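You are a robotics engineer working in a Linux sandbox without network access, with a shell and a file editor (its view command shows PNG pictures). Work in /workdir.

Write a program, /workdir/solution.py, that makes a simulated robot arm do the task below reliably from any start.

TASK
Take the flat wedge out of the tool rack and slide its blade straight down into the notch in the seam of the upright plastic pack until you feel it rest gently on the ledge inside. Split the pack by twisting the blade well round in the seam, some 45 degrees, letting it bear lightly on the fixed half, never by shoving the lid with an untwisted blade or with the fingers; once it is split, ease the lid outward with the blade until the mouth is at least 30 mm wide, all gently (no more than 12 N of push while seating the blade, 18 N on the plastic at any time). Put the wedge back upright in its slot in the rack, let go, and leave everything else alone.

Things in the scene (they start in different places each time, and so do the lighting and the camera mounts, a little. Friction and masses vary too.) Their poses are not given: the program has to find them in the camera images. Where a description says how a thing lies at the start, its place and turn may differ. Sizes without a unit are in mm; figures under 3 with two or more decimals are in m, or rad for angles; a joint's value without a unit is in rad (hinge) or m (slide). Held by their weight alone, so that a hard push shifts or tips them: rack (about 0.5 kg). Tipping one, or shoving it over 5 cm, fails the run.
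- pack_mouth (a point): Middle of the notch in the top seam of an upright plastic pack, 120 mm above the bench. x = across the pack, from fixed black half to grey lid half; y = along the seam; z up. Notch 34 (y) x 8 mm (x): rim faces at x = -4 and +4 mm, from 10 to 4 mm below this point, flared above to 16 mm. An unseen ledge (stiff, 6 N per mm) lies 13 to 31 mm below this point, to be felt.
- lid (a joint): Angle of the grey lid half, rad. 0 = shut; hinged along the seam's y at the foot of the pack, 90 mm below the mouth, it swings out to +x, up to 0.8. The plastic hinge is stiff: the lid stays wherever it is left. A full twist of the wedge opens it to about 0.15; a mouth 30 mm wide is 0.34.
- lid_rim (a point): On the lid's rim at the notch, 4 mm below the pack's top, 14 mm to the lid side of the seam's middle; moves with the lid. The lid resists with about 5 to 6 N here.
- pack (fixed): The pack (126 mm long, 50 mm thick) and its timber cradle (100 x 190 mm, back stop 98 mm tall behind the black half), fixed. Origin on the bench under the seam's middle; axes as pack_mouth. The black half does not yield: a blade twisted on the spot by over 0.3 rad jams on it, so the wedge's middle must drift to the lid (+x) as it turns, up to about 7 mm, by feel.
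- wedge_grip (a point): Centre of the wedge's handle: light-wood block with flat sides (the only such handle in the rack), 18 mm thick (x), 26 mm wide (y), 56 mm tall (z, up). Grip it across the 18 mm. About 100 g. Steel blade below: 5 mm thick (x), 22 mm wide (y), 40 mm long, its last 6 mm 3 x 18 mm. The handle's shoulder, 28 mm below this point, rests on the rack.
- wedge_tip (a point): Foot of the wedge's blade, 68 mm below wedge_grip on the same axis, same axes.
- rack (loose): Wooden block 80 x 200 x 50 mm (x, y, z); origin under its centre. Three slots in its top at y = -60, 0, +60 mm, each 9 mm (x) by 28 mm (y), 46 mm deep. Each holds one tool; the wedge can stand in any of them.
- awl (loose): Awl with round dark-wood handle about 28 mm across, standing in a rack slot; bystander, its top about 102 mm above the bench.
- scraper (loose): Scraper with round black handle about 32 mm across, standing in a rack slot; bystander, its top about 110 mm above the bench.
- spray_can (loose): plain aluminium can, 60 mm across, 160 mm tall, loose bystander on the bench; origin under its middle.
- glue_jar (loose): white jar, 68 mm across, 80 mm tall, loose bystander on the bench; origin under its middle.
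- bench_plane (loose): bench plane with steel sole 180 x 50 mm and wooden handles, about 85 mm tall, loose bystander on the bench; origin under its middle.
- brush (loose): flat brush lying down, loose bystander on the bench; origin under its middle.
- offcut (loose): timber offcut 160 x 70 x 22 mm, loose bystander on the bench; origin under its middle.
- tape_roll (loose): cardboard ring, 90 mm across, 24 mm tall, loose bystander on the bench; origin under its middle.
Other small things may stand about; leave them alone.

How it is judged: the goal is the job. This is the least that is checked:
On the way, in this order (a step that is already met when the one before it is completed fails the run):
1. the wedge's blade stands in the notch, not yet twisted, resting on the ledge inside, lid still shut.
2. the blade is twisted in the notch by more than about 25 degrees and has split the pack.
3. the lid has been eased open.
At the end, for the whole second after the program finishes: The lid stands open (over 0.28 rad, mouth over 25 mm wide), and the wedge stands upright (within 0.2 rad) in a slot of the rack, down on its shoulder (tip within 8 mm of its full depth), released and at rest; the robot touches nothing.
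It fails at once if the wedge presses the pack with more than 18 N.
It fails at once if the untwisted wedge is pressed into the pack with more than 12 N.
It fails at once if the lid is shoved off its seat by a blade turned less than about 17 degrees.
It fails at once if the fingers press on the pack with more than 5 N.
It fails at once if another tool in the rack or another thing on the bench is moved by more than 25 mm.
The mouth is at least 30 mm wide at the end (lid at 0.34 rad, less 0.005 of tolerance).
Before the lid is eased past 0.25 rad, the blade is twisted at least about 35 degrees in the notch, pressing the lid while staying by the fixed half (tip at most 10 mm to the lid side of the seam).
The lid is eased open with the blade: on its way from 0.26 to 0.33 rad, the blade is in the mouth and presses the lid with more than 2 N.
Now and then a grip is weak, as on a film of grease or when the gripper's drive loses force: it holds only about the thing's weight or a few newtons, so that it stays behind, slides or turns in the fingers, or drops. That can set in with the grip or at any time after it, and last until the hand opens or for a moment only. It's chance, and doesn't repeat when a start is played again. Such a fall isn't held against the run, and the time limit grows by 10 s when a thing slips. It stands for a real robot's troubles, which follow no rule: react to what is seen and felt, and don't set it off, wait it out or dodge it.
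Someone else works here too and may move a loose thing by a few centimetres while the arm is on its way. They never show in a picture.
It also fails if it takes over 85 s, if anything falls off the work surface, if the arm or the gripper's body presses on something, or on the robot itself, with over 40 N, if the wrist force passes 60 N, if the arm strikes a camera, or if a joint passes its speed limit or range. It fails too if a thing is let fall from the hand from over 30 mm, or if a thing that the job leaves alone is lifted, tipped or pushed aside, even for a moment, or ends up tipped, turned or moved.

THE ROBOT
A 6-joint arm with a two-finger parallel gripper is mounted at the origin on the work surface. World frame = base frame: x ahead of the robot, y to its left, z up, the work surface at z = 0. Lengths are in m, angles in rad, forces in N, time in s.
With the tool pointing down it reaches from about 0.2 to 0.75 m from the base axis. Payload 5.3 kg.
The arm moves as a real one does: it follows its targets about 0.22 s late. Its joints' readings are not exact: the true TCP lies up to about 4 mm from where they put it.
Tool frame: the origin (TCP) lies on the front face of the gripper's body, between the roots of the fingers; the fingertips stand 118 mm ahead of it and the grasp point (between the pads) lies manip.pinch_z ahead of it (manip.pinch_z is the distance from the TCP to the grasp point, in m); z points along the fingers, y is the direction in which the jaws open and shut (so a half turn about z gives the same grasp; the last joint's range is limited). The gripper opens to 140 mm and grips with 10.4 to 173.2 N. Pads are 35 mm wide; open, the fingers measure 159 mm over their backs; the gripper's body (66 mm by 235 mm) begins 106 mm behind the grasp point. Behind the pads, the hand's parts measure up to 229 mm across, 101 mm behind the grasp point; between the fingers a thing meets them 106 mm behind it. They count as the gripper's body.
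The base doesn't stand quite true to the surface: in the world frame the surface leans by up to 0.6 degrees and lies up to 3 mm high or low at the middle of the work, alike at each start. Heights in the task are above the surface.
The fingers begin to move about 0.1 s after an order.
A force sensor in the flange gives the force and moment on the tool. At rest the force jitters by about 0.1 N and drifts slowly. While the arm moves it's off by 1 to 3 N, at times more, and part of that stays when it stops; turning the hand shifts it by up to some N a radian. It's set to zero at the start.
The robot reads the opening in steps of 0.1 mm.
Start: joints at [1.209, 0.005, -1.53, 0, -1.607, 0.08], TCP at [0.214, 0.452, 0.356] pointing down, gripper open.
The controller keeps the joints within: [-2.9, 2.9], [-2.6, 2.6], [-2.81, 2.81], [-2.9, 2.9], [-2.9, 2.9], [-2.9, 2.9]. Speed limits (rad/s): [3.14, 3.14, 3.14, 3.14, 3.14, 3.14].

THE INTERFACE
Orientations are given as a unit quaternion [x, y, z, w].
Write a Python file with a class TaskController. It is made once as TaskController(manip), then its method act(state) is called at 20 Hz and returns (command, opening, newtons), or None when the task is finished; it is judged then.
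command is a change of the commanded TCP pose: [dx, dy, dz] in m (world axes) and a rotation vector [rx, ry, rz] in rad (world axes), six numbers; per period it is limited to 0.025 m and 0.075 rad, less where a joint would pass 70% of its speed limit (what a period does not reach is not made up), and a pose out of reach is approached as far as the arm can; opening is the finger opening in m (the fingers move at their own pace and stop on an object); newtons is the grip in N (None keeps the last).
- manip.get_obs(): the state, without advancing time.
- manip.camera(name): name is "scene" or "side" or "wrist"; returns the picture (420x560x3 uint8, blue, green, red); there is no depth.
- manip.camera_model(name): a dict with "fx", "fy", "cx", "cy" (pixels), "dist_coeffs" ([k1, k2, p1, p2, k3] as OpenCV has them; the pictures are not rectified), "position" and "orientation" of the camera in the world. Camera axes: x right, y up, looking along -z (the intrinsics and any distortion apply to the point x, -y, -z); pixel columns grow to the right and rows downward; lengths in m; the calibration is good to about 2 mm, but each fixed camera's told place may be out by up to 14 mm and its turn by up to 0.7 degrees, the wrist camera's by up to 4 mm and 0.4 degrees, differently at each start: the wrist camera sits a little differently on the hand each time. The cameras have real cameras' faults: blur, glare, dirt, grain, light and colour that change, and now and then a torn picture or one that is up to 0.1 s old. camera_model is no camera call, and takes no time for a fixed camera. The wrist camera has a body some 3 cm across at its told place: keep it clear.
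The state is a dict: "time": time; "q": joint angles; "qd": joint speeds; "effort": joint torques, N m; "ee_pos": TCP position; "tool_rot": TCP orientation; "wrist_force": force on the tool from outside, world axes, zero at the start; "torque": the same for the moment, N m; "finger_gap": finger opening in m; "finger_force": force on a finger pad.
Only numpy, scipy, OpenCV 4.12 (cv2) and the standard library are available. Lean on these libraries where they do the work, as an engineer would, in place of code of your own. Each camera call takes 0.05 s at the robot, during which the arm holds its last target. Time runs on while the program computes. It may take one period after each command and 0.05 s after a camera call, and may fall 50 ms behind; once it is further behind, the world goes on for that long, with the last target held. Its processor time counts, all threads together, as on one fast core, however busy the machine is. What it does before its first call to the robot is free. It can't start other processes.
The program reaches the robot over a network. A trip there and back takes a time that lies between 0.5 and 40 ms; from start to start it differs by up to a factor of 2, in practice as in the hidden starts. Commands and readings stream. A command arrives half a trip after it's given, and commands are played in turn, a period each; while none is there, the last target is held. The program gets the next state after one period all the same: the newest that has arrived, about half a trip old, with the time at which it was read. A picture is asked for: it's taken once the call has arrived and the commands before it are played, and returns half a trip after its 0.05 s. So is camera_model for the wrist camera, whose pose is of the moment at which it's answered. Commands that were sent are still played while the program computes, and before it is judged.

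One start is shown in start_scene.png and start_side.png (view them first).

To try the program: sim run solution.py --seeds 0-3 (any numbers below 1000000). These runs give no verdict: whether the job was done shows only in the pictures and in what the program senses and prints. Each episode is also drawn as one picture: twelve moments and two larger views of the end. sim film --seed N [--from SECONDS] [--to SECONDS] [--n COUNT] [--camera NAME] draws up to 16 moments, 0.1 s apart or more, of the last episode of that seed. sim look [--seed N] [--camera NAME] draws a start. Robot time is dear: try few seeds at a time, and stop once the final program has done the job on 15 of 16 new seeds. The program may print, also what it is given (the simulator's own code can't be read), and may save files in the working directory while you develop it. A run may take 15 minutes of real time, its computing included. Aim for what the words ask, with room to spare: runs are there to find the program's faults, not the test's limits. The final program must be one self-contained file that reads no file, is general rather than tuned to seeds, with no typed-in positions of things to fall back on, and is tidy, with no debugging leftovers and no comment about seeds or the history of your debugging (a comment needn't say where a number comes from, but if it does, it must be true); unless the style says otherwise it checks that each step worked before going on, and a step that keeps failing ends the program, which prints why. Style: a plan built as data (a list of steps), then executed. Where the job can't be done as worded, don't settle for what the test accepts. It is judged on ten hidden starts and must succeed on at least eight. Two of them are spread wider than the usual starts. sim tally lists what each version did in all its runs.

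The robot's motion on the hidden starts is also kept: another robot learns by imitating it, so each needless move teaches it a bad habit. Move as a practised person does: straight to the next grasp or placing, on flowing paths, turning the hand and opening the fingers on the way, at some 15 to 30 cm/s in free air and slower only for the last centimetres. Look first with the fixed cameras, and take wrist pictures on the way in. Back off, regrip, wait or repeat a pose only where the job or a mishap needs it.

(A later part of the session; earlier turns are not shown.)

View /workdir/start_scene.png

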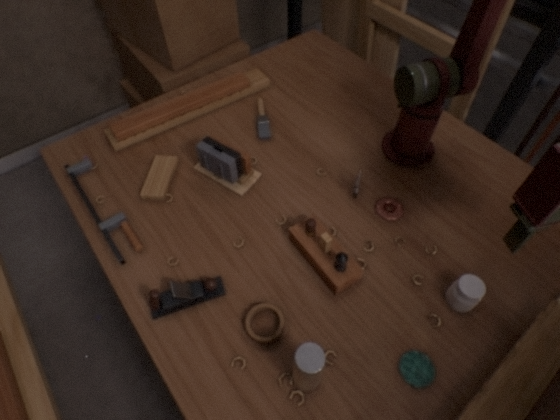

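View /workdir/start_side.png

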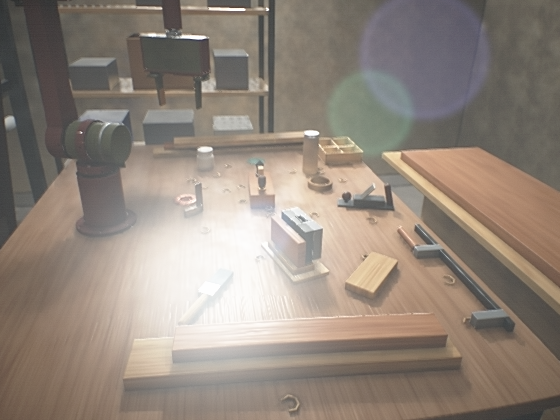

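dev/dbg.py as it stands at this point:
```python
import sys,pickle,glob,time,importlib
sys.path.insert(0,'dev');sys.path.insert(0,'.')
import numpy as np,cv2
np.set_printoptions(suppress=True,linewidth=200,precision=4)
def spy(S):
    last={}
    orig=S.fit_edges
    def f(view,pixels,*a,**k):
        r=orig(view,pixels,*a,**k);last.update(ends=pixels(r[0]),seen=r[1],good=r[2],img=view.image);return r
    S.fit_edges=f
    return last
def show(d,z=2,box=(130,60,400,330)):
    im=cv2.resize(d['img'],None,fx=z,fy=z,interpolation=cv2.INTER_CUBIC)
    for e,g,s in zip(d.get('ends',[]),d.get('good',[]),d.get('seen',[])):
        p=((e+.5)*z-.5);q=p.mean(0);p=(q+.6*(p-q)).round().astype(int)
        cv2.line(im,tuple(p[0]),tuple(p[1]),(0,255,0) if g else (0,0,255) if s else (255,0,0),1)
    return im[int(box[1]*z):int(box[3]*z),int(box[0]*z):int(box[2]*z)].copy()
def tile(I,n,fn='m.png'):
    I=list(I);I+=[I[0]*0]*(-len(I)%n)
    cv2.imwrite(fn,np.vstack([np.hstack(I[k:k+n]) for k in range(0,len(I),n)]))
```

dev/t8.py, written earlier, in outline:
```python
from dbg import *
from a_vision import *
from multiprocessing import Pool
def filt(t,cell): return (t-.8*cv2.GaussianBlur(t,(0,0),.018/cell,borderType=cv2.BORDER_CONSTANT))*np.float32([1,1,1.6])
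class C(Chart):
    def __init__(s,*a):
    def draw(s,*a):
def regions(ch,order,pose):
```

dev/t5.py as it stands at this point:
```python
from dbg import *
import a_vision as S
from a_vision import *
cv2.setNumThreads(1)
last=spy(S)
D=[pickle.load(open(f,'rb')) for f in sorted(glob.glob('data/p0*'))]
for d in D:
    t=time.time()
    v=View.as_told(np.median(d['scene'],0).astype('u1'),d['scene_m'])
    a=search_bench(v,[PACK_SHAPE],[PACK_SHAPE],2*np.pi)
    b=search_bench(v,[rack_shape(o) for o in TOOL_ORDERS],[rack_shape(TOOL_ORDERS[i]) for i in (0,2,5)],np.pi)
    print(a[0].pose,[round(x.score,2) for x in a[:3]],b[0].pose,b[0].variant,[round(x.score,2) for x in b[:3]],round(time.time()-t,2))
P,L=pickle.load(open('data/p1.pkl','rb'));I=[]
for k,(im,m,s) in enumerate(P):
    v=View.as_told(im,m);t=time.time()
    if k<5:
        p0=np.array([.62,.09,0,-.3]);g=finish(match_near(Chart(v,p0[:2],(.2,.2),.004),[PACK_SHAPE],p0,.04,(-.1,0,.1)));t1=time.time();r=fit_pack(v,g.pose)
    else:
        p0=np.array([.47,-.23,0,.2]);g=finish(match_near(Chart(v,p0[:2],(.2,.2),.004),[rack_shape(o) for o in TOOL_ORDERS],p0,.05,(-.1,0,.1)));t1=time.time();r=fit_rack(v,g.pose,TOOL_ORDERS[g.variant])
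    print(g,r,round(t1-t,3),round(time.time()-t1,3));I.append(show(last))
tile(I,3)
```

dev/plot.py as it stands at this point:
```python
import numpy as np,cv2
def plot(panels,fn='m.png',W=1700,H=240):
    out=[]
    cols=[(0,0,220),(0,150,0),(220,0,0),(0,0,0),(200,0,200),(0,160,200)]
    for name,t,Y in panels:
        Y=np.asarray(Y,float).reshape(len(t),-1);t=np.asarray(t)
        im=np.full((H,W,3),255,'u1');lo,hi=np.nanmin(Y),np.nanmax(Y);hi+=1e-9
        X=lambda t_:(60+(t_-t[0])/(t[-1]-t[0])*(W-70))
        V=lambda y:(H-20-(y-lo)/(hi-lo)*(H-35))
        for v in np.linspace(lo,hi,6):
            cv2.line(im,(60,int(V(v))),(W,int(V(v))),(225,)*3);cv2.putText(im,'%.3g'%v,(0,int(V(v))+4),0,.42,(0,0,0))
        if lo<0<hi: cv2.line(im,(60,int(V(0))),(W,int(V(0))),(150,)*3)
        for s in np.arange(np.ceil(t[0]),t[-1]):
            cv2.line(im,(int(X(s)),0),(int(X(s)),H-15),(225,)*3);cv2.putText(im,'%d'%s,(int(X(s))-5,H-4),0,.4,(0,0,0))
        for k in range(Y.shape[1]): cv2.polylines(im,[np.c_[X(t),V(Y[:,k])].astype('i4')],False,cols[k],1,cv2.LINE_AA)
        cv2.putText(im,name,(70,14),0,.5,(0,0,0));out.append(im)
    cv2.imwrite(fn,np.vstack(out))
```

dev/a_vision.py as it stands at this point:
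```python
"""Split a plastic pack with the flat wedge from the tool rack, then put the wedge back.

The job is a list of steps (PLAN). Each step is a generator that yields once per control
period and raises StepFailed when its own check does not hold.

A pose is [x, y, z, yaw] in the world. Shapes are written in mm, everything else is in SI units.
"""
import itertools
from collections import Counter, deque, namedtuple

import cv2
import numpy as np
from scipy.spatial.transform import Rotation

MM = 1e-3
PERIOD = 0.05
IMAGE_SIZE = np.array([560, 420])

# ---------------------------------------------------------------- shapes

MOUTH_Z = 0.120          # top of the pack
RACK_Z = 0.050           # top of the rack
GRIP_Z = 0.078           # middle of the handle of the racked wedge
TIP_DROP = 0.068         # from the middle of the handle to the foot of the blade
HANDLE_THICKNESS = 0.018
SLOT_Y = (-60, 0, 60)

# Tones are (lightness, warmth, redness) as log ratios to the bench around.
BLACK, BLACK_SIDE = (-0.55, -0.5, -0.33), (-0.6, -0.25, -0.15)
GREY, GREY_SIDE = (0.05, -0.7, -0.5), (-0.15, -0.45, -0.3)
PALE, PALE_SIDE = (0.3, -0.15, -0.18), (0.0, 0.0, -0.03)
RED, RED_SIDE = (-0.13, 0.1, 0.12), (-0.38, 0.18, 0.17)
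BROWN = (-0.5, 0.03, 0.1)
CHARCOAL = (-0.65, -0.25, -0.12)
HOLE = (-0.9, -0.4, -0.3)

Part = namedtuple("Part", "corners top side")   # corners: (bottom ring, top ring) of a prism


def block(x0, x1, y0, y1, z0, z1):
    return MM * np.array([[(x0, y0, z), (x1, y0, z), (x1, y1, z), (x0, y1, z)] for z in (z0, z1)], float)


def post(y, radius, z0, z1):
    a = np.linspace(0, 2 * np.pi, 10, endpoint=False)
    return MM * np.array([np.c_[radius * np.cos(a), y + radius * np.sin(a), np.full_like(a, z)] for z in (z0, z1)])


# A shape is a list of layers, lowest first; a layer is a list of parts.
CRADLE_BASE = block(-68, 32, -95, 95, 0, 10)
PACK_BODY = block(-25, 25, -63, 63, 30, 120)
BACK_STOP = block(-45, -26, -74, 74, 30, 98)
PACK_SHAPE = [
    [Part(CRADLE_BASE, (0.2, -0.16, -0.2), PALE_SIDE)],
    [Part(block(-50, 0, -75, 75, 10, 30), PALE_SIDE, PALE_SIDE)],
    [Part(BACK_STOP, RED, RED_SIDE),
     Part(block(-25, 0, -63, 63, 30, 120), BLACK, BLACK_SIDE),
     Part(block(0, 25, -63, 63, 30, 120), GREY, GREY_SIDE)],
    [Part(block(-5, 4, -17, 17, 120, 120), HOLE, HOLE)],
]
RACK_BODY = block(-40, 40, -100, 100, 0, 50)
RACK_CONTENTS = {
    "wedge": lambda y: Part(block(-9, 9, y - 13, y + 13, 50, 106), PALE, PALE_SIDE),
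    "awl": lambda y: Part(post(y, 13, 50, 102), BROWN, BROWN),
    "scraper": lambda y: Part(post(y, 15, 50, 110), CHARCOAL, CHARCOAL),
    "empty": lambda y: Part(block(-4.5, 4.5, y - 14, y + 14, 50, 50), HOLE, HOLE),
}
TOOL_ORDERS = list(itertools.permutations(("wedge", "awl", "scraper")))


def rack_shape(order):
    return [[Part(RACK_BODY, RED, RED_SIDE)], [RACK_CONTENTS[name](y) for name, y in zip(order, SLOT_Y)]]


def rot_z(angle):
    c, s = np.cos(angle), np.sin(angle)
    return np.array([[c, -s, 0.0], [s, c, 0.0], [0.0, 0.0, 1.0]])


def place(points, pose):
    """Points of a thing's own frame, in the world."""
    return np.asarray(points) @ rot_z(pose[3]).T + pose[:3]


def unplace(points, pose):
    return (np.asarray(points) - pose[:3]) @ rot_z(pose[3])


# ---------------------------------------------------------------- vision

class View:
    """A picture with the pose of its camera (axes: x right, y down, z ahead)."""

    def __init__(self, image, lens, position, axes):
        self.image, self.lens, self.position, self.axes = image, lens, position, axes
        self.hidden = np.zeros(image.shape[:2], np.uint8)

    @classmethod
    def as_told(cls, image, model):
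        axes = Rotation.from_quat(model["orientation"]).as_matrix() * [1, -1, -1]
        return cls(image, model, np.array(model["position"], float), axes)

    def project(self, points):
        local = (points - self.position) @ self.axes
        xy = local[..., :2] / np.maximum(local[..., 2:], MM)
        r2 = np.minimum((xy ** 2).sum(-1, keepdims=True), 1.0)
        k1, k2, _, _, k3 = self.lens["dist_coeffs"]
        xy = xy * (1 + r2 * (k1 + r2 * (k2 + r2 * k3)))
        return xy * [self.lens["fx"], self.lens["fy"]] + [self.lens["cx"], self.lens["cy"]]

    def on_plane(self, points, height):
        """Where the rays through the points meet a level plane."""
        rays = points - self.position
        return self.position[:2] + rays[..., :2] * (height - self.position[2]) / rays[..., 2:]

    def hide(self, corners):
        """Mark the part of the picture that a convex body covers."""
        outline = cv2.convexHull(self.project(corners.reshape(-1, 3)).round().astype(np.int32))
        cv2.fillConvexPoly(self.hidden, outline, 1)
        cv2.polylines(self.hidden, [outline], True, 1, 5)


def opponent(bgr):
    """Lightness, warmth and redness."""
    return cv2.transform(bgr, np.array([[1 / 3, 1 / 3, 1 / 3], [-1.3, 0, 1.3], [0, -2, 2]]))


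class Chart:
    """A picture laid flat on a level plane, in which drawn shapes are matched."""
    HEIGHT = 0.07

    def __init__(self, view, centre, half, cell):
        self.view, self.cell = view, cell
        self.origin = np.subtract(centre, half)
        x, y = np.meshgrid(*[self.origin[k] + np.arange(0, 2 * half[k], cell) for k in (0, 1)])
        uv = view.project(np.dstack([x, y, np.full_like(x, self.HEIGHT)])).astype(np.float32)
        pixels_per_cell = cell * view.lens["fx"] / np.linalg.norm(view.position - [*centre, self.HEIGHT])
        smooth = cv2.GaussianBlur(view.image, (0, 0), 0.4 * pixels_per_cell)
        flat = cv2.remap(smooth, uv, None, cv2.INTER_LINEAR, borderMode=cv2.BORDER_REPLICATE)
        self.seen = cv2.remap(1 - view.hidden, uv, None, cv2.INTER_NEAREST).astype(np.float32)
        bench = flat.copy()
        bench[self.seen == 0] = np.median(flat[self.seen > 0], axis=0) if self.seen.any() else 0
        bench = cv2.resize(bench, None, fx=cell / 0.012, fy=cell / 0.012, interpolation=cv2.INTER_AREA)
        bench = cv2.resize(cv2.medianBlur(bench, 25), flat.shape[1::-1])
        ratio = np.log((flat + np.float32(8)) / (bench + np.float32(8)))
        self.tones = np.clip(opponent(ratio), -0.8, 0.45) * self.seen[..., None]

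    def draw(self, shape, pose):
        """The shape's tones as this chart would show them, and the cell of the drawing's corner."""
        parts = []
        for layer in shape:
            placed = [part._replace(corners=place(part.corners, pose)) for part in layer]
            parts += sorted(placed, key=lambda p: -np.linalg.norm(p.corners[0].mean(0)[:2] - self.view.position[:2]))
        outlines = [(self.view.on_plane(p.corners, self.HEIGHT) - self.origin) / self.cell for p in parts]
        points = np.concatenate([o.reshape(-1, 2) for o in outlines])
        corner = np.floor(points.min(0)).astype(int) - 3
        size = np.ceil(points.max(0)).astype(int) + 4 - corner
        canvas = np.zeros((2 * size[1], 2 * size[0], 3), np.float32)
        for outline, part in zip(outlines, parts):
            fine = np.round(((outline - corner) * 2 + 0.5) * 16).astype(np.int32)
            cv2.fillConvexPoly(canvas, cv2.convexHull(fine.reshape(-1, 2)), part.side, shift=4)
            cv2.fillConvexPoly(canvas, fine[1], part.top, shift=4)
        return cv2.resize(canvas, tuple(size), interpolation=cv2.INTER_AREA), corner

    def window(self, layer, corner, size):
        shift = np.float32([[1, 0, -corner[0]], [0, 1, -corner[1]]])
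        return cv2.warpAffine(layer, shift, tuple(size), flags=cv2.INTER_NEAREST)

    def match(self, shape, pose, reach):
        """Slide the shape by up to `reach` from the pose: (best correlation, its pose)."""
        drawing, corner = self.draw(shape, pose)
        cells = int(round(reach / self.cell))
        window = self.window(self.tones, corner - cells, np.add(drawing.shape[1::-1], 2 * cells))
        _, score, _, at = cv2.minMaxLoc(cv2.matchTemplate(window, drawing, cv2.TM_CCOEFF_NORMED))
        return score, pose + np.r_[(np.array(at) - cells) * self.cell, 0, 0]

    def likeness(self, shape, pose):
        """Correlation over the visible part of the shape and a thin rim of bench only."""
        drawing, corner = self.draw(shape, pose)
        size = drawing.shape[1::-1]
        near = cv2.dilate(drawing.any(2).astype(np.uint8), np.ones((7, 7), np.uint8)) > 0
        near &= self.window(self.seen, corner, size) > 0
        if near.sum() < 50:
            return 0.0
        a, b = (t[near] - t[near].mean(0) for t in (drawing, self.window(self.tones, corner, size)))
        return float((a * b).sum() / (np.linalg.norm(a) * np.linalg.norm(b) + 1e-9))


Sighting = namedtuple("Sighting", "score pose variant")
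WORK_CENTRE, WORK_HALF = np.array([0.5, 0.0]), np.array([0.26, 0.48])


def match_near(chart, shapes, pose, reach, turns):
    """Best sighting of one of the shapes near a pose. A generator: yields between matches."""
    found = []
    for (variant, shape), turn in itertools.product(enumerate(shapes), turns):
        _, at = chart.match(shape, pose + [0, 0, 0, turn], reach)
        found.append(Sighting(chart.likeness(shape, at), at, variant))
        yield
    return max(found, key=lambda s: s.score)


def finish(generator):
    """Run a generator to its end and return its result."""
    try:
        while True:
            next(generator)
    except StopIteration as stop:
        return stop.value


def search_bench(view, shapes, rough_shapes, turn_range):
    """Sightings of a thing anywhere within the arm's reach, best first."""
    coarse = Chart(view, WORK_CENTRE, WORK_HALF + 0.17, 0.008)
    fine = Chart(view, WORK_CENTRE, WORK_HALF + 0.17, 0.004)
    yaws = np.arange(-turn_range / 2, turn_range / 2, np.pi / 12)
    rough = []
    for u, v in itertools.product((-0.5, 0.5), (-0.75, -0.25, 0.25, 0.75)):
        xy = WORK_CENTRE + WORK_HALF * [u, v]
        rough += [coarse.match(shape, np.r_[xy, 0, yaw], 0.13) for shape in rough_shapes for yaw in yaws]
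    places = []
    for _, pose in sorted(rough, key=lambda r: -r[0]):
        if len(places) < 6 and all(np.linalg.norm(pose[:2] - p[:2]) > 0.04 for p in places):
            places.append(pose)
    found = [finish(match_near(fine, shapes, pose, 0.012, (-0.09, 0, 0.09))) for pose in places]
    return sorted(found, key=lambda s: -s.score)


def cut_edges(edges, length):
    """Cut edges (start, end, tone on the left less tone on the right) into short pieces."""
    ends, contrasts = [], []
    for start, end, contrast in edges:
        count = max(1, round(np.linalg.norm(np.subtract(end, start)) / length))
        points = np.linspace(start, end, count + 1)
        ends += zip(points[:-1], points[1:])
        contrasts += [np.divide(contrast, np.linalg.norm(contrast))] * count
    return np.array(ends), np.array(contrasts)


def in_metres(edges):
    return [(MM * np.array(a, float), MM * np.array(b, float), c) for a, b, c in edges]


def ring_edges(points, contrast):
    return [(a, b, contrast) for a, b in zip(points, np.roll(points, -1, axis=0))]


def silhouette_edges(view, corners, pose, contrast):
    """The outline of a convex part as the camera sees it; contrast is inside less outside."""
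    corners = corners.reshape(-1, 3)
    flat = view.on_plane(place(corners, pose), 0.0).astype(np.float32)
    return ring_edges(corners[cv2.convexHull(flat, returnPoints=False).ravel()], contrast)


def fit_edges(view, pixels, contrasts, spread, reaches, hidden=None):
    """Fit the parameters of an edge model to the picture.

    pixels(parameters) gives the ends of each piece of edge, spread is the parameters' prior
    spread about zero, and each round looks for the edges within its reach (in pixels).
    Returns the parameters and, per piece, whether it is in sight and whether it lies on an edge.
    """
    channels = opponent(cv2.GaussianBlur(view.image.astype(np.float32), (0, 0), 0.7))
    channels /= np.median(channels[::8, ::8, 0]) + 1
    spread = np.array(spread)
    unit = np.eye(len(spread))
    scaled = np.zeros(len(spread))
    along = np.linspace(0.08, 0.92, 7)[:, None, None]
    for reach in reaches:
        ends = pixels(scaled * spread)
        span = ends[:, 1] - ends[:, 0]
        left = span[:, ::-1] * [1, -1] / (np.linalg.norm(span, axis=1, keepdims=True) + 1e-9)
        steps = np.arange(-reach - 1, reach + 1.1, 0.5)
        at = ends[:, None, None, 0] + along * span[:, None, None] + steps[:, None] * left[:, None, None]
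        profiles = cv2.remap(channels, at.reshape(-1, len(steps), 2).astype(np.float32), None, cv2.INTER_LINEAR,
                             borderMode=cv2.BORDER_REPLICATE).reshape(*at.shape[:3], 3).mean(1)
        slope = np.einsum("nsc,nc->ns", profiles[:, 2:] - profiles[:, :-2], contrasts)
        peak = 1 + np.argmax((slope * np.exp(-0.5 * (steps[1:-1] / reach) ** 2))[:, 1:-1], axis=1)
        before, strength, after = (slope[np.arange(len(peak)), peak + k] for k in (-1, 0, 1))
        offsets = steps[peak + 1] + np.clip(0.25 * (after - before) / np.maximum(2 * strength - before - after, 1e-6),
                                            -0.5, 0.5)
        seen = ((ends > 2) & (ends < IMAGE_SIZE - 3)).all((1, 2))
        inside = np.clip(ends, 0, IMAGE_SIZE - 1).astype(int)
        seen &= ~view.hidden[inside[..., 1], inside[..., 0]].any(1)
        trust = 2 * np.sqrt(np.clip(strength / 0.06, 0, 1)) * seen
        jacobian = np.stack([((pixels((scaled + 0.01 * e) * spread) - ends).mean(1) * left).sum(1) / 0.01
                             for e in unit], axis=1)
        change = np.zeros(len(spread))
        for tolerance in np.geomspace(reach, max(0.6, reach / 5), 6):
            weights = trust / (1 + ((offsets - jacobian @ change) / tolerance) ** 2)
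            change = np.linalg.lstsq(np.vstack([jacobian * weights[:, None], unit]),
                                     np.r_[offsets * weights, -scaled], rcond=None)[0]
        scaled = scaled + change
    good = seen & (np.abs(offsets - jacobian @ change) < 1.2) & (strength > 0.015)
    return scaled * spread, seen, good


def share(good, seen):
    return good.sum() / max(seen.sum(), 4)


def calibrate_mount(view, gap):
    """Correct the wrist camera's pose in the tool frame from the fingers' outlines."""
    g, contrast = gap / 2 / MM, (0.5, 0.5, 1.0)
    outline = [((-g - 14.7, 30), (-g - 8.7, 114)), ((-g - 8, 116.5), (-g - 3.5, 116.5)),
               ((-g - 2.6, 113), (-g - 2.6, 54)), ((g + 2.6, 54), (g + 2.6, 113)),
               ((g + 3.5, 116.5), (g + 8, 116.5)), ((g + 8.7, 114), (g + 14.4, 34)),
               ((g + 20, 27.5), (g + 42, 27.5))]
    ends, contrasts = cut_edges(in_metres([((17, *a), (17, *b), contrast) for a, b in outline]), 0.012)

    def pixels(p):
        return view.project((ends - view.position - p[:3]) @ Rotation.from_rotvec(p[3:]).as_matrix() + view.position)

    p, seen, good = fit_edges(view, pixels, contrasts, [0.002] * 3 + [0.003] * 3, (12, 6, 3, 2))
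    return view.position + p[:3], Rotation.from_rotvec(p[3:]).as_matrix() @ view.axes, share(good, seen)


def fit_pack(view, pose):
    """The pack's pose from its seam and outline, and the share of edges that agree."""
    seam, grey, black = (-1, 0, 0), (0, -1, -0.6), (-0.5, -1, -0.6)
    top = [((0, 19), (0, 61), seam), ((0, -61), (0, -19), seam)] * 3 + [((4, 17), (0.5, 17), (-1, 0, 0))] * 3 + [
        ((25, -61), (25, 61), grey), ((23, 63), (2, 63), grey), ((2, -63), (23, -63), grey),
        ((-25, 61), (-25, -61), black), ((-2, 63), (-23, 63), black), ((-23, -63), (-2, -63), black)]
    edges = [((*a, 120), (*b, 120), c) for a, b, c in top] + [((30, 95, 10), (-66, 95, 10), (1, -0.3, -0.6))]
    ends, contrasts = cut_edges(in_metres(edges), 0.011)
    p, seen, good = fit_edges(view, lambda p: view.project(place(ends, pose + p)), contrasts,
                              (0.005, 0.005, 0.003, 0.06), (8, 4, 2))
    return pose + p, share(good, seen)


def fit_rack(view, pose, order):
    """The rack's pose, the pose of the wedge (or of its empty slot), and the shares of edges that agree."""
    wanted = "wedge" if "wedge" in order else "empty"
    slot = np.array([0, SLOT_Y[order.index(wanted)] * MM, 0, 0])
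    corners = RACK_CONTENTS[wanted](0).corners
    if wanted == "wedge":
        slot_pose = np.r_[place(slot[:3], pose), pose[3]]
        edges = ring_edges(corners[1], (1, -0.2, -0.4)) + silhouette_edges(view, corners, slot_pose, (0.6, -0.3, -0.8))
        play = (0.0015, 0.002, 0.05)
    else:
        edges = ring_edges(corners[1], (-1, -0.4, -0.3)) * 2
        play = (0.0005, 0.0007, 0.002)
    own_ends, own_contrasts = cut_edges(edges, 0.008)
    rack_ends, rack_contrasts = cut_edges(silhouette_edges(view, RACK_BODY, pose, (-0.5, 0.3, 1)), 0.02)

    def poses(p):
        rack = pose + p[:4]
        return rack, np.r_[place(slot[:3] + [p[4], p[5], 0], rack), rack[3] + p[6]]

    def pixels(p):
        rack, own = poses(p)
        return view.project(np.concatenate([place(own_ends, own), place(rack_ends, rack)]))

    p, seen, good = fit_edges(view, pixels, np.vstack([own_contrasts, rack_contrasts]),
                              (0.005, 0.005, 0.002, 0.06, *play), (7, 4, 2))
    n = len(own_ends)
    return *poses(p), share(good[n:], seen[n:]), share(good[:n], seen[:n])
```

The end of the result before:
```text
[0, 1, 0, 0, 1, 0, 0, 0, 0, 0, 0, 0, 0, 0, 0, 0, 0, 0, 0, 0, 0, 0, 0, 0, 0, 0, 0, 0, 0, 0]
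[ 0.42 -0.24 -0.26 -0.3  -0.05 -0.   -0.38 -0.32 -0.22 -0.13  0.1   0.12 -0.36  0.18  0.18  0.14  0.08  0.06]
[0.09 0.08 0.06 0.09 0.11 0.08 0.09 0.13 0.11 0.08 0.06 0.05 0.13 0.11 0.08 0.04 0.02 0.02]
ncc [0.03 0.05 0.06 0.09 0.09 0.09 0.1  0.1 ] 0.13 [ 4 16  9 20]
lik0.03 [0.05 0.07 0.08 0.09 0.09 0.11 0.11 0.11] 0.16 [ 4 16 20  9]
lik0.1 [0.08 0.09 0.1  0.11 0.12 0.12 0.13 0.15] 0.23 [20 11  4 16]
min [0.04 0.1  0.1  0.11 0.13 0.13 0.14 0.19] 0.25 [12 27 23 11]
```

```bash
cd /workdir; python3 - <<'E'
s=open('dev/a_vision.py').read()
s=s.replace("""        self.tones = np.clip(opponent(ratio), -0.8, 0.45) * self.seen[..., None]
""","""        tones = np.clip(opponent(ratio), np.float32([-0.8, -0.3, -0.25]), 0.45)
        self.tones = self.band_pass(tones * self.seen[..., None])

    def band_pass(self, tones):
        \"\"\"Play down broad shadows and play up redness.\"\"\"
        broad = cv2.GaussianBlur(tones, (0, 0), 0.018 / self.cell, borderType=cv2.BORDER_CONSTANT)
        return (tones - 0.8 * broad) * np.float32([1, 1, 1.6])
""")
a=s.index("    def match(self");b=s.index("Sighting =")
s=s[:a]+'''    def match(self, shape, pose, reach):
        """Slide the shape by up to `reach` from the pose: (best correlation, its pose)."""
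        drawing, corner = self.draw(shape, pose)
        cells = int(round(reach / self.cell))
        window = self.window(self.tones, corner - cells, np.add(drawing.shape[1::-1], 2 * cells))
        scores = cv2.matchTemplate(window, self.band_pass(drawing), cv2.TM_CCOEFF_NORMED)
        _, score, _, at = cv2.minMaxLoc(scores)
        return score, pose + np.r_[(np.array(at) - cells) * self.cell, 0, 0]

    def detail(self, shape, pose):
        """Correlation over the shape's top layer and its close surroundings only."""
        drawing, corner = self.draw(shape, pose)
        blank = [[part._replace(top=0, side=0) for part in layer] for layer in shape[:-1]]
        top_layer, _ = self.draw(blank + shape[-1:], pose)
        size = drawing.shape[1::-1]
        near = cv2.dilate(top_layer.any(2).astype(np.uint8), np.ones((7, 7), np.uint8)) > 0
        near &= self.window(self.seen, corner, size) > 0
        if near.sum() < 20:
            return 0.0
        a, b = (t[near] - t[near].mean(0) for t in (self.band_pass(drawing), self.window(self.tones, corner, size)))
        return float((a * b).sum() / (np.linalg.norm(a) * np.linalg.norm(b) + 1e-9))


'''+s[b:]
a=s.index("def match_near");b=s.index("def cut_edges")
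s=s[:a]+'''def match_near(chart, shape, pose, reach, turns):
    """Best (score, pose) of a shape near a pose."""
    score, at = max((chart.match(shape, pose + [0, 0, 0, turn], reach) for turn in turns), key=lambda m: m[0])
    return (2 * score + chart.detail(shape, at)) / 3, at


def search_bench(view, shapes, turn_range):
    """The best sighting of one of the shapes anywhere within the arm's reach."""
    coarse = Chart(view, WORK_CENTRE, WORK_HALF + 0.17, 0.008)
    fine = Chart(view, WORK_CENTRE, WORK_HALF + 0.17, 0.004)
    centres = [WORK_CENTRE + WORK_HALF * [0, v] for v in (-2 / 3, 0, 2 / 3)]
    yaws = np.arange(-turn_range / 2, turn_range / 2, np.pi / 12)
    rough = [Sighting(*coarse.match(shape, np.r_[xy + [0.05, 0], 0, yaw], 0.21), variant)
             for (variant, shape), xy, yaw in itertools.product(enumerate(shapes), centres, yaws)]
    picked = []
    for new in sorted(rough, key=lambda s: -s.score):
        if len(picked) < 2 + 2 * len(shapes) and all(
                new.variant != old.variant or np.linalg.norm(new.pose[:2] - old.pose[:2]) > 0.03 for old in picked):
            picked.append(new)
    return max((Sighting(*match_near(fine, shapes[s.variant], s.pose, 0.016, (-0.14, -0.07, 0, 0.07, 0.14)), s.variant)
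                for s in picked), key=lambda s: s.score)


'''+s[b:]
open('dev/a_vision.py','w').write(s)
E
cat > dev/t5.py <<'E'
from dbg import *
import a_vision as S
from a_vision import *
from t8 import G,D
cv2.setNumThreads(1)
orig=S.match_near;LOG=[]
def f(*a): r=orig(*a);LOG.append(r);return r
S.match_near=f
def sec(b): r=max([s for s,p in LOG if np.linalg.norm(p[:2]-b.pose[:2])>.03]+[0]);LOG.clear();return round(b.score,2),round(r,2)
for d,g in zip(D,G):
    t=time.process_time()
    v=View.as_told(np.mean(d['scene'],0).astype('u1'),d['scene_m'])
    a=search_bench(v,[PACK_SHAPE],2*np.pi);sa=sec(a)
    b=search_bench(v,[rack_shape(o) for o in TOOL_ORDERS],np.pi)
    print(a.pose,sa,b.pose,b.variant,sec(b),np.linalg.norm(b.pose[:2]-g)<.02,round(time.process_time()-t,2))
E
OPENBLAS_NUM_THREADS=1 python3 dev/t5.py
```

```text
[ 0.59   -0.244   0.      0.3318] (0.64, 0.31) [ 0.594  0.116  0.    -0.   ] 2 (0.53, 0.43) True 1.61
[ 0.634   0.1     0.     -0.3318] (0.72, 0.41) [ 0.478  -0.248   0.      0.1918] 5 (0.63, 0.5) True 1.47
[ 0.494   0.152   0.     -0.2618] (0.72, 0.34) [ 0.594  -0.152   0.     -0.3318] 0 (0.57, 0.45) True 1.79
[ 0.486 -0.176  0.     0.07 ] (0.74, 0.23) [ 0.546   0.156   0.     -0.1918] 3 (0.56, 0.44) True 1.79
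[ 0.482  -0.192   0.     -0.1218] (0.7, 0.3) [ 0.558   0.18    0.     -0.3318] 1 (0.46, 0.43) True 1.84
[ 0.586   0.172   0.     -0.2618] (0.72, 0.27) [ 0.554  -0.252   0.     -0.1918] 5 (0.55, 0.32) True 1.79
[ 0.574  0.212  0.    -0.07 ] (0.74, 0.45) [ 0.646 -0.176  0.    -0.14 ] 0 (0.63, 0.44) True 1.79
[ 0.53   -0.16    0.     -0.1918] (0.67, 0.18) [0.598  0.16   0.     0.2618] 3 (0.55, 0.47) True 1.68
[0.522  0.208  0.     0.1918] (0.7, 0.44) [ 0.558 -0.24   0.    -0.07 ] 4 (0.5, 0.35) True 1.99
[ 0.57   -0.168   0.      0.1918] (0.76, 0.33) [0.614  0.184  0.     0.2618] 2 (0.48, 0.44) True 1.99
[ 0.638   0.132   0.     -0.2618] (0.71, 0.27) [ 0.538  -0.22    0.      0.2618] 4 (0.58, 0.48) True 2.0
[ 0.482   0.148   0.     -0.3318] (0.68, 0.36) [ 0.486  -0.136   0.     -0.2618] 5 (0.59, 0.43) True 1.86
[ 0.51   -0.192   0.     -0.1918] (0.72, 0.31) [ 0.554   0.22    0.     -0.2618] 5 (0.54, 0.42) True 1.77
[ 0.47   -0.132   0.     -0.1918] (0.75, 0.4) [ 0.526   0.3     0.     -0.3318] 0 (0.58, 0.48) True 1.98
[ 0.582 -0.224  0.    -0.14 ] (0.68, 0.26) [0.542  0.228  0.     0.2618] 1 (0.56, 0.49) True 2.0
[ 0.53    0.212   0.     -0.3318] (0.74, 0.36) [ 0.626 -0.168  0.    -0.14 ] 0 (0.6, 0.42) True 1.72
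[ 0.606  -0.22    0.      0.2618] (0.7, 0.44) [0.634  0.14   0.     0.1218] 2 (0.53, 0.49) True 1.62
[ 0.562  0.128  0.    -0.07 ] (0.7, 0.35) [ 0.53  -0.164  0.     0.14 ] 5 (0.52, 0.38) True 1.67
[ 0.55  -0.296  0.     0.   ] (0.71, 0.34) [0.554  0.18   0.     0.3318] 0 (0.55, 0.44) True 1.75
[ 0.534  -0.264   0.     -0.2618] (0.66, 0.37) [0.578 0.148 0.    0.07 ] 0 (0.49, 0.4) True 1.52
[ 0.594   0.2     0.     -0.2618] (0.5, 0.39) [ 0.57   -0.244   0.     -0.2618] 5 (0.51, 0.44) True 1.57
[ 0.53   -0.244   0.     -0.2618] (0.67, 0.27) [0.558 0.188 0.    0.07 ] 5 (0.61, 0.5) True 1.75
[ 0.506 -0.12   0.     0.14 ] (0.66, 0.33) [0.614  0.168  0.     0.2618] 5 (0.5, 0.42) True 1.82
[ 0.65    0.128   0.     -0.2618] (0.67, 0.42) [ 0.598  -0.16    0.     -0.1918] 4 (0.52, 0.43) True 1.77
[ 0.582 -0.248  0.     0.   ] (0.68, 0.49) [ 0.598   0.192   0.     -0.2618] 3 (0.57, 0.43) True 1.71
[ 0.482  0.112  0.    -0.07 ] (0.71, 0.26) [ 0.554  -0.296   0.      0.1918] 4 (0.55, 0.45) True 1.37
[0.526  0.144  0.     0.1918] (0.72, 0.35) [ 0.59   -0.192   0.     -0.1918] 2 (0.55, 0.41) True 1.5
[ 0.618 -0.18   0.    -0.14 ] (0.72, 0.43) [ 0.566   0.272   0.     -0.1918] 2 (0.52, 0.45) True 1.3
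[ 0.526   0.232   0.     -0.3318] (0.73, 0.22) [ 0.498  -0.156   0.      0.2618] 1 (0.6, 0.44) True 1.4
[ 0.49    0.152   0.     -0.1918] (0.72, 0.24) [ 0.506 -0.188  0.    -0.07 ] 5 (0.58, 0.49) True 1.3
```

```bash
cd /workdir; cat > dev/b_exp.py <<'E'

def tool_rotation(yaw):
    return Rotation.from_euler("xz", [np.pi, yaw + np.pi / 2])

class Robot:
    def __init__(self, manip, state):
        self.manip, self.state = manip, state
        self.pinch = manip.pinch_z
        self.sent_position, self.sent_rotation = np.array(state["ee_pos"]), Rotation.from_quat(state["tool_rot"])
        self.target = self.pose
        self.strokes = []
        self.opening, self.grip = state["finger_gap"], 70
        self.history = deque(maxlen=60)
    @property
    def pose(self):
        axes = Rotation.from_quat(self.state["tool_rot"]).as_matrix()
        return np.r_[self.state["ee_pos"] + self.pinch * axes[:, 2], np.arctan2(axes[1, 1], axes[0, 1])]
    @property
    def goal(self):
        return self.target + sum((s.sum(0) for s in self.strokes), np.zeros(4))
    def stroke(self, change, seconds):
        n = max(1, round(seconds / PERIOD))
        u = (np.arange(n) + 0.5) / n
        speed = np.sin(np.pi / 2 * np.clip(np.minimum(u, 1 - u) * max(2, seconds / 0.7), 0, 1)) ** 2
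        self.strokes.append(np.outer(speed / speed.sum(), change))
    def head_for(self, pose, seconds, axes=(1, 1, 1, 1)):
        self.stroke((pose - self.goal) * axes, seconds)
    def command(self):
        self.target = self.target + sum((s[0] for s in self.strokes), np.zeros(4))
        self.strokes = [s[1:] for s in self.strokes if len(s) > 1]
        rotation = tool_rotation(self.target[3])
        position = self.target[:3] - rotation.apply([0, 0, self.pinch])
        change = np.r_[position - self.sent_position, (rotation * self.sent_rotation.inv()).as_rotvec()]
        self.sent_position, self.sent_rotation = position, rotation
        return change, self.opening, self.grip
    def wait(self, s):
        for _ in range(round(s / PERIOD)): yield
    def run_out(self):
        while self.strokes: yield
    def wrist_view(self):
        t0=self.state['time']
        image = self.manip.camera("wrist")
        s = self.manip.get_obs()
        self.pics.append((self.tag,image,t0,s))
        axes = Rotation.from_quat(s["tool_rot"]).as_matrix()
        return View(image, self.lens, s["ee_pos"] + axes @ self.mount[0], axes @ self.mount[1])

import pickle,time
XY=(1,1,0,1);Z=(0,0,1,0)
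class TaskController:
    def __init__(s,manip):
        cv2.setNumThreads(1);s.manip=manip;s.r=None;s.log=[]
    def act(s,st):
        if s.r is None:
            s.r=Robot(s.manip,st);s.r.pics=[];s.r.tag='';s.g=s.run()
        s.r.state=st
        s.log.append((st,s.r.target.copy(),s.r.tag,s.r.pose))
        try: next(s.g)
        except StopIteration:
            pickle.dump((s.log,s.r.pics,s.r.lens,s.r.mount,s.info),open('/workdir/data/e_%d.pkl'%(time.time()*1000),'wb'));return None
        return s.r.command()
    def F(s,n=4): return np.mean([l[0]['wrist_force'] for l in s.log[-n:]],0)
    def run(s):
        r=s.r;m=s.manip;s.info={}
        sc=View.as_told(np.mean([m.camera('scene') for _ in range(3)],0).astype('u1'),m.camera_model('scene'))
        w=View.as_told(np.mean([m.camera('wrist') for _ in range(2)],0).astype('u1'),m.camera_model('wrist'))
        T=Rotation.from_quat(r.state['tool_rot']).as_matrix();r.lens=w.lens
        *r.mount,q=calibrate_mount(View(w.image,w.lens,T.T@(w.position-r.state['ee_pos']),T.T@w.axes),r.state['finger_gap'])
        pack=search_bench(sc,[PACK_SHAPE],2*np.pi).pose
        b=search_bench(sc,[rack_shape(o) for o in TOOL_ORDERS],np.pi);rack=b.pose;order=TOOL_ORDERS[b.variant]
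        print(r.mount[0],q,pack,b)
        W=np.r_[place([0,SLOT_Y[order.index('wedge')]*MM,0],rack),rack[3]]
        r.tag='fly';r.opening=.05
        r.head_for(W+[0,0,.2,0],np.linalg.norm(W[:2]-r.target[:2])/.28+.7)
        yield from r.run_out()
        r.head_for(W+[0,0,.15,0],1.2)
        v=r.wrist_view();sc_,rack=match_near(Chart(v,rack[:2],(.2,.2),.004),rack_shape(order),rack,.05,(-.1,0,.1));yield
        rack,W,a,b=fit_rack(v,rack,order);print(sc_,rack,W,a,b)
        r.head_for(W,.5,XY);yield from r.run_out()
        v=r.wrist_view();rack,W,a,b=fit_rack(v,rack,order);print(rack,W,a,b)
        r.tag='down';r.head_for(W,.4,XY);r.head_for(W+[0,0,GRIP_Z,0],1.1,Z);yield from r.run_out();yield from r.wait(.3)
        v=r.wrist_view()
        r.tag='close';r.opening=0;yield from r.wait(.8);r.wrist_view();G=r.target.copy()
        r.tag='lift';r.stroke([0,0,.16,0],1.6);yield from r.wait(1.1);r.wrist_view()
        H=MOUTH_Z+TIP_DROP
        r.head_for(pack+[0,0,H+.06,0],np.linalg.norm(pack[:2]-r.target[:2])/.28+.7);yield from r.run_out()
        r.tag='pack';r.head_for(pack+[0,0,H+.03,0],1.2)
        v=r.wrist_view();sc_,pack=match_near(Chart(v,pack[:2],(.2,.2),.004),PACK_SHAPE,pack,.04,(-.1,0,.1));yield
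        pack,a=fit_pack(v,pack);print(sc_,pack,a)
        r.head_for(pack,.5,XY);yield from r.run_out()
        pack,a=fit_pack(r.wrist_view(),pack);print(pack,a)
        r.head_for(pack,.4,XY);r.head_for(pack+[0,0,H+.004,0],.9,Z);yield from r.run_out();yield from r.wait(.4)
        print(fit_pack(r.wrist_view(),pack))
        s.info.update(pack=pack,rack=rack,W=W,order=order)
        F0=s.F(6);r.tag='seat'
        while r.pose[2]>pack[2]+H-.036 and s.F(2)[2]-F0[2]<2.5:
            r.target[2]-=.004*PERIOD;yield
        r.target[2]=r.pose[2];r.tag='rest';yield from r.wait(1);r.wrist_view()
        print('depth',pack[2]+H-r.pose[2])
        ex=rot_z(pack[3])[:,0];r.tag='feel'
        p0=r.target.copy()
        r.target[2]+=.0007;yield from r.wait(.6)
        while (s.F(2)-F0)@ex<2.5 and (r.target-p0)[:3]@ex>-.005:
            r.target[:3]-=ex*.002*PERIOD;yield
        r.target[:3]+=ex*.0003;yield from r.wait(.8);print('face',(r.target-p0)[:3]@ex)
        p1=r.target.copy();r.tag='twist';sg=-1 if r.state['q'][5]<0 else 1
        for a in np.linspace(0,.8,80):
            r.target=p1+np.r_[ex*(.011*np.sin(a)+.0025*np.cos(a)-.0025+.0003*min(1,a/.3)),0,sg*a];yield
        yield from r.wait(.8);r.wrist_view();r.tag='ease'
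        r.stroke(np.r_[ex*.026,0],3);yield from r.wait(1);r.stroke([0,0,-.006,0],2);yield from r.run_out();yield from r.wait(.5);r.wrist_view()
        r.tag='out';r.stroke(np.r_[-ex*.008,0],.6);yield from r.wait(.4);r.stroke([0,0,.08,0],1.2);yield from r.wait(.6);r.stroke([0,0,0,-sg*.8],1.2);yield from r.run_out();yield from r.wait(.3);r.wrist_view()
        r.tag='back';r.head_for(G+[0,0,.13,0],2.2);yield from r.run_out();r.wrist_view()
        r.head_for(G+[0,0,.075,0],.8);yield from r.run_out();r.wrist_view()
        r.head_for(G+[0,0,.045,0],.8);yield from r.run_out();yield from r.wait(.3);r.wrist_view();r.tag='in';F0=s.F()
        while r.target[2]>G[2]-.003 and s.F(2)[2]-F0[2]<4:
            r.target[2]-=.02*PERIOD;yield
        r.target[2]=r.pose[2];yield from r.wait(.4);r.opening=.05;yield from r.wait(.5);r.stroke([0,0,.08,0],1);yield from r.run_out();r.wrist_view()
E
cat dev/a_vision.py dev/b_exp.py > dev/exp.py; sim run dev/exp.py --seeds 0
cat > dev/pl.py <<'E'
from dbg import *
from plot import plot
from a_vision import *
f=sorted(glob.glob('data/e_*'))[int(sys.argv[1])]
L,pics,lens,mount,info=pickle.load(open(f,'rb'))
def go(L,fn):
    g=lambda k:np.array([l[0][k] for l in L]);t=g('time');Rz=rot_z(info['pack'][3])
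    c=np.array([l[1] for l in L]);p=np.array([l[3] for l in L]);u=lambda x:unplace(x[:,:3],info['pack'])*1e3
    plot([('F pack axes',t,g('wrist_force')@Rz),('T',t,g('torque')@Rz),('x cmd,pos; y cmd,pos',t,np.c_[u(c)[:,0],u(p)[:,0],u(c)[:,1],u(p)[:,1]]),('tip z',t,np.c_[u(c)[:,2],u(p)[:,2]]-188),('yaw',t,np.c_[c[:,3],p[:,3]]-info['pack'][3]),('gap, ff',t,np.c_[np.minimum(g('finger_gap')*1e3,50),g('finger_force')])],fn)
go(L,'m.png');go([l for l in L if l[2] in('seat','rest','feel','twist','ease')],'m2.png')
tile([cv2.resize(p[1][60:360,130:400],None,fx=1.4,fy=1.4,interpolation=cv2.INTER_CUBIC) for p in pics],5,'m3.png')
print([(p[0],round(p[2],2),round(p[3]['time'],2)) for p in pics])
E
python3 dev/pl.py -1
```

View /workdir/m2.png

View /workdir/m3.png

```text
seed 0: stopped at 23.62 s: the program stopped with an error, or used up its computing time (23.62 s, 0.38 s of it while the program computed)
  peaks (forces smoothed over 0.04 s; joint_speed as a share of its limit): {'wrist_N': 7.19, 'joint_speed': 0.33}
  printed:
    Traceback (most recent call last):
      File "/workdir/dev/exp.py", line 411, in act
        try: next(s.g)
             ~~~~^^^^^
      File "/workdir/dev/exp.py", line 461, in run
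        r.target=p1+np.r_[ex*(.011*np.sin(a)+.0025*np.cos(a)-.0025+.0003*min(1,a/.3)),0,sg*a];yield
                 ~~^~~~~~~~~~~~~~~~~~~~~~~~~~~~~~~~~~~~~~~~~~~~~~~~~~~~~~~~~~~~~~~~~~~~~~~~~~
    ValueError: operands could not be broadcast together with shapes (4,) (5,) 
    [ 0.09405061  0.01662951 -0.09129332] 1.0 [ 0.634       0.1         0.         -0.33179939] Sighting(score=0.6303081115086874, pose=array([ 0.478     , -0.248     ,  0.        ,  0.19179939]), variant=5)
    0.4755135973294576 [ 0.48579713 -0.25091867 -0.00370401  0.15692347] [ 0.47595708 -0.18980836 -0.00370401  0.1514485 ] 0.75 1.0
    [ 0.48412947 -0.24710905 -0.00101788  0.15891186] [ 0.47409417 -0.18560249 -0.00101788  0.10255897] 0.78125 0.6470588235294118
    0.6068243583043417 [ 0.63802049  0.10347943 -0.00198157 -0.34059915] 0.7272727272727273
    [ 0.63836665  0.1008088  -0.00314313 -0.30659749] 0.6515151515151515
    (array([ 0.63935028,  0.10045993, -0.00233377, -0.2940825 ]), np.float64(0.4696969696969697))
    depth 0.02136883189611119
    face -0.002299999999999295
seed 0 drawn, picture: /workdir/pics/film_32_0.png
1 run
Traceback (most recent call last):
  File "/workdir/dev/pl.py", line 4, in <module>
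    f=sorted(glob.glob('data/e_*'))[int(sys.argv[1])]
      ~~~~~~~~~~~~~~~~~~~~~~~~~~~~~^^^^^^^^^^^^^^^^^^
IndexError: list index out of range
```

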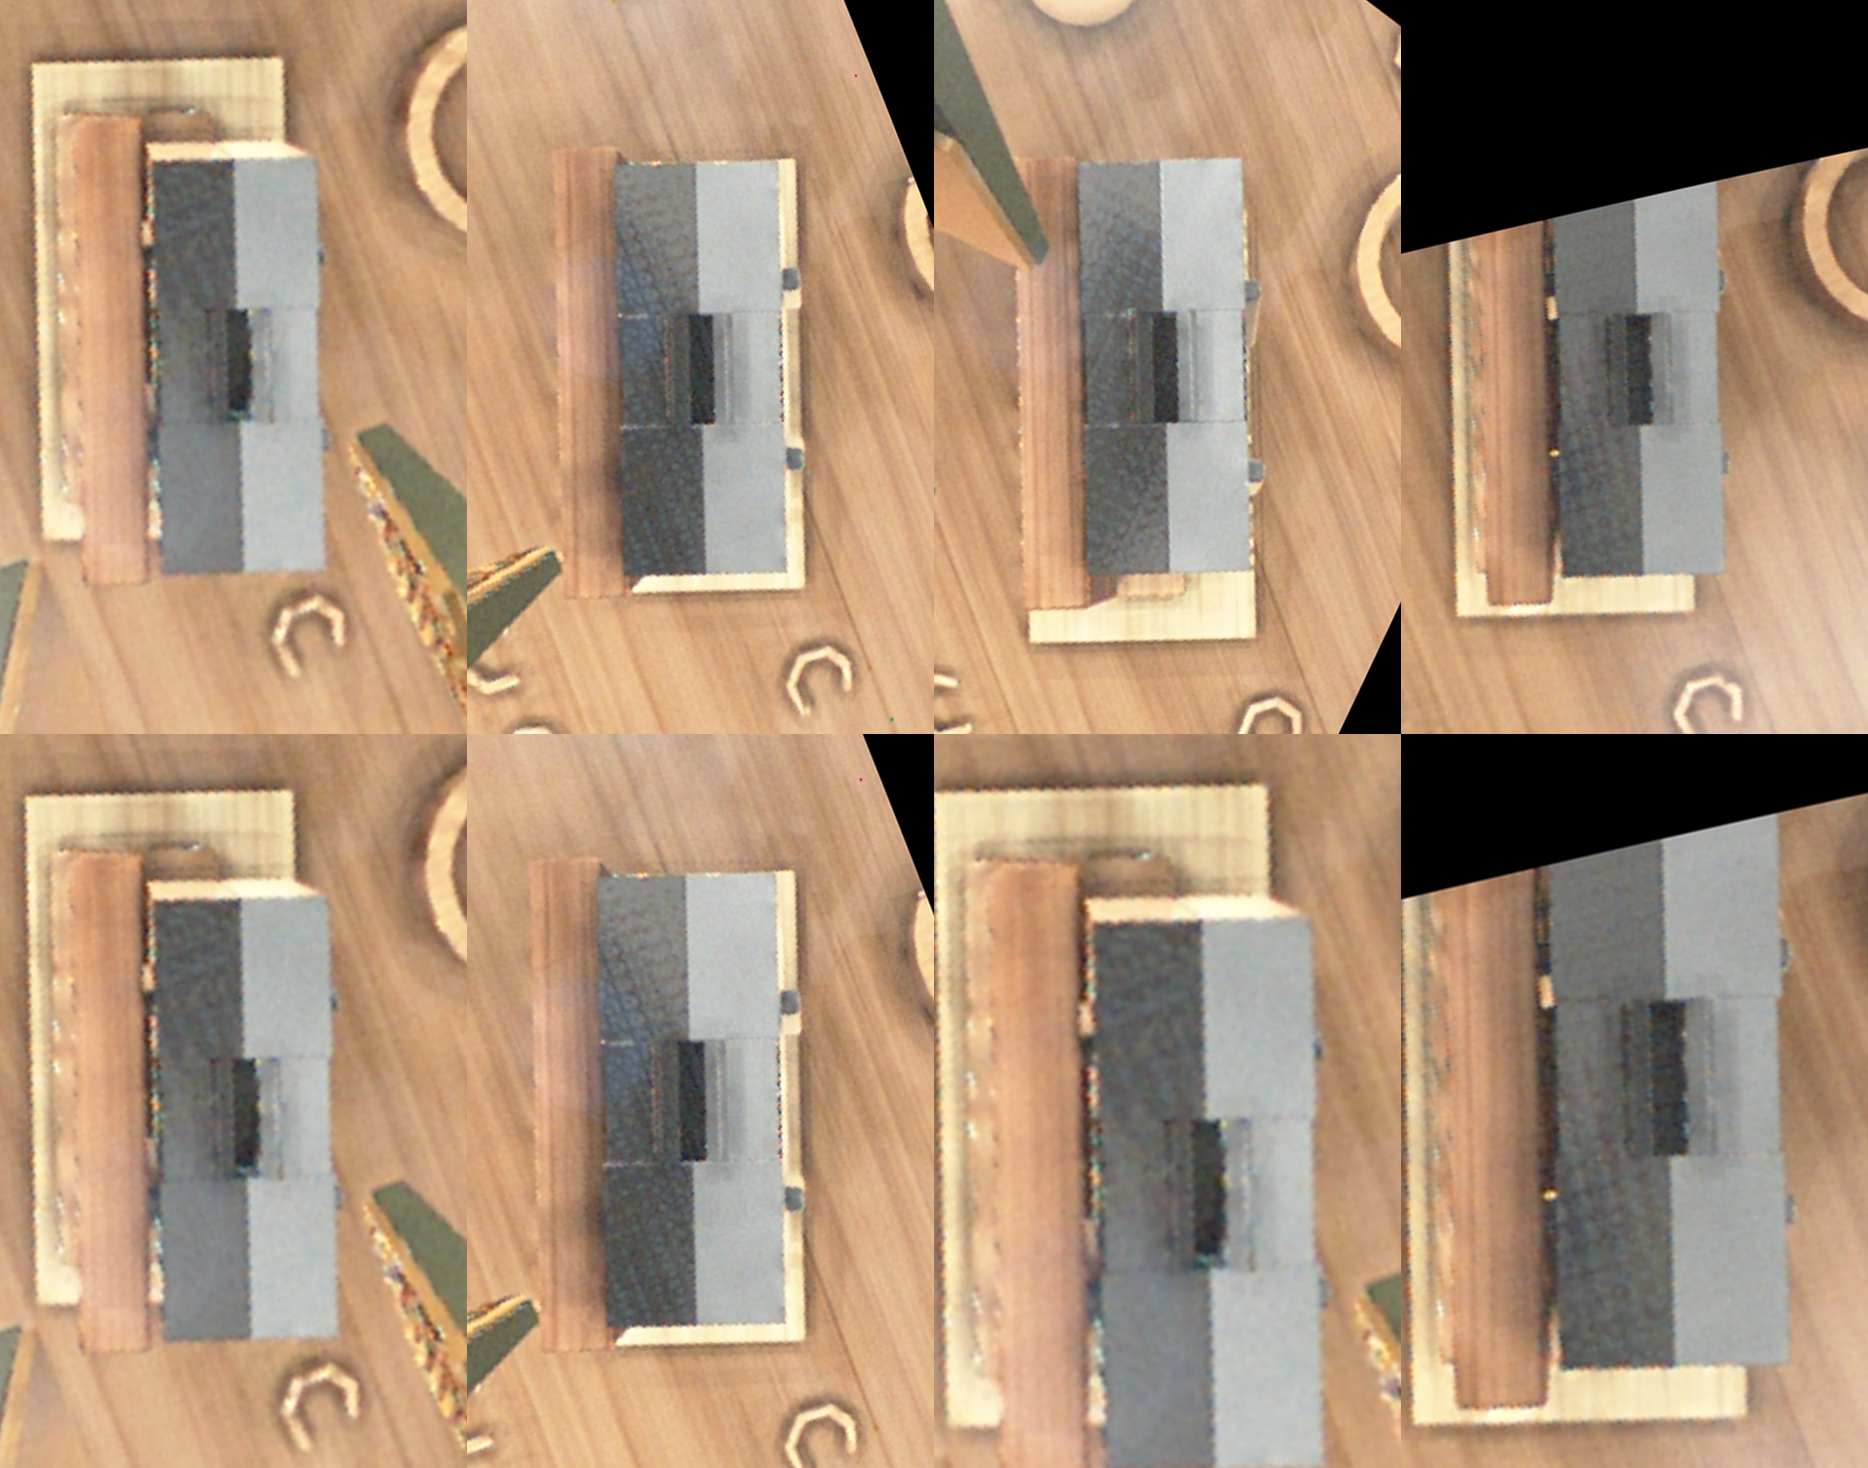

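```text
The path /workdir/m3.png does not exist. Please provide a valid path.
```

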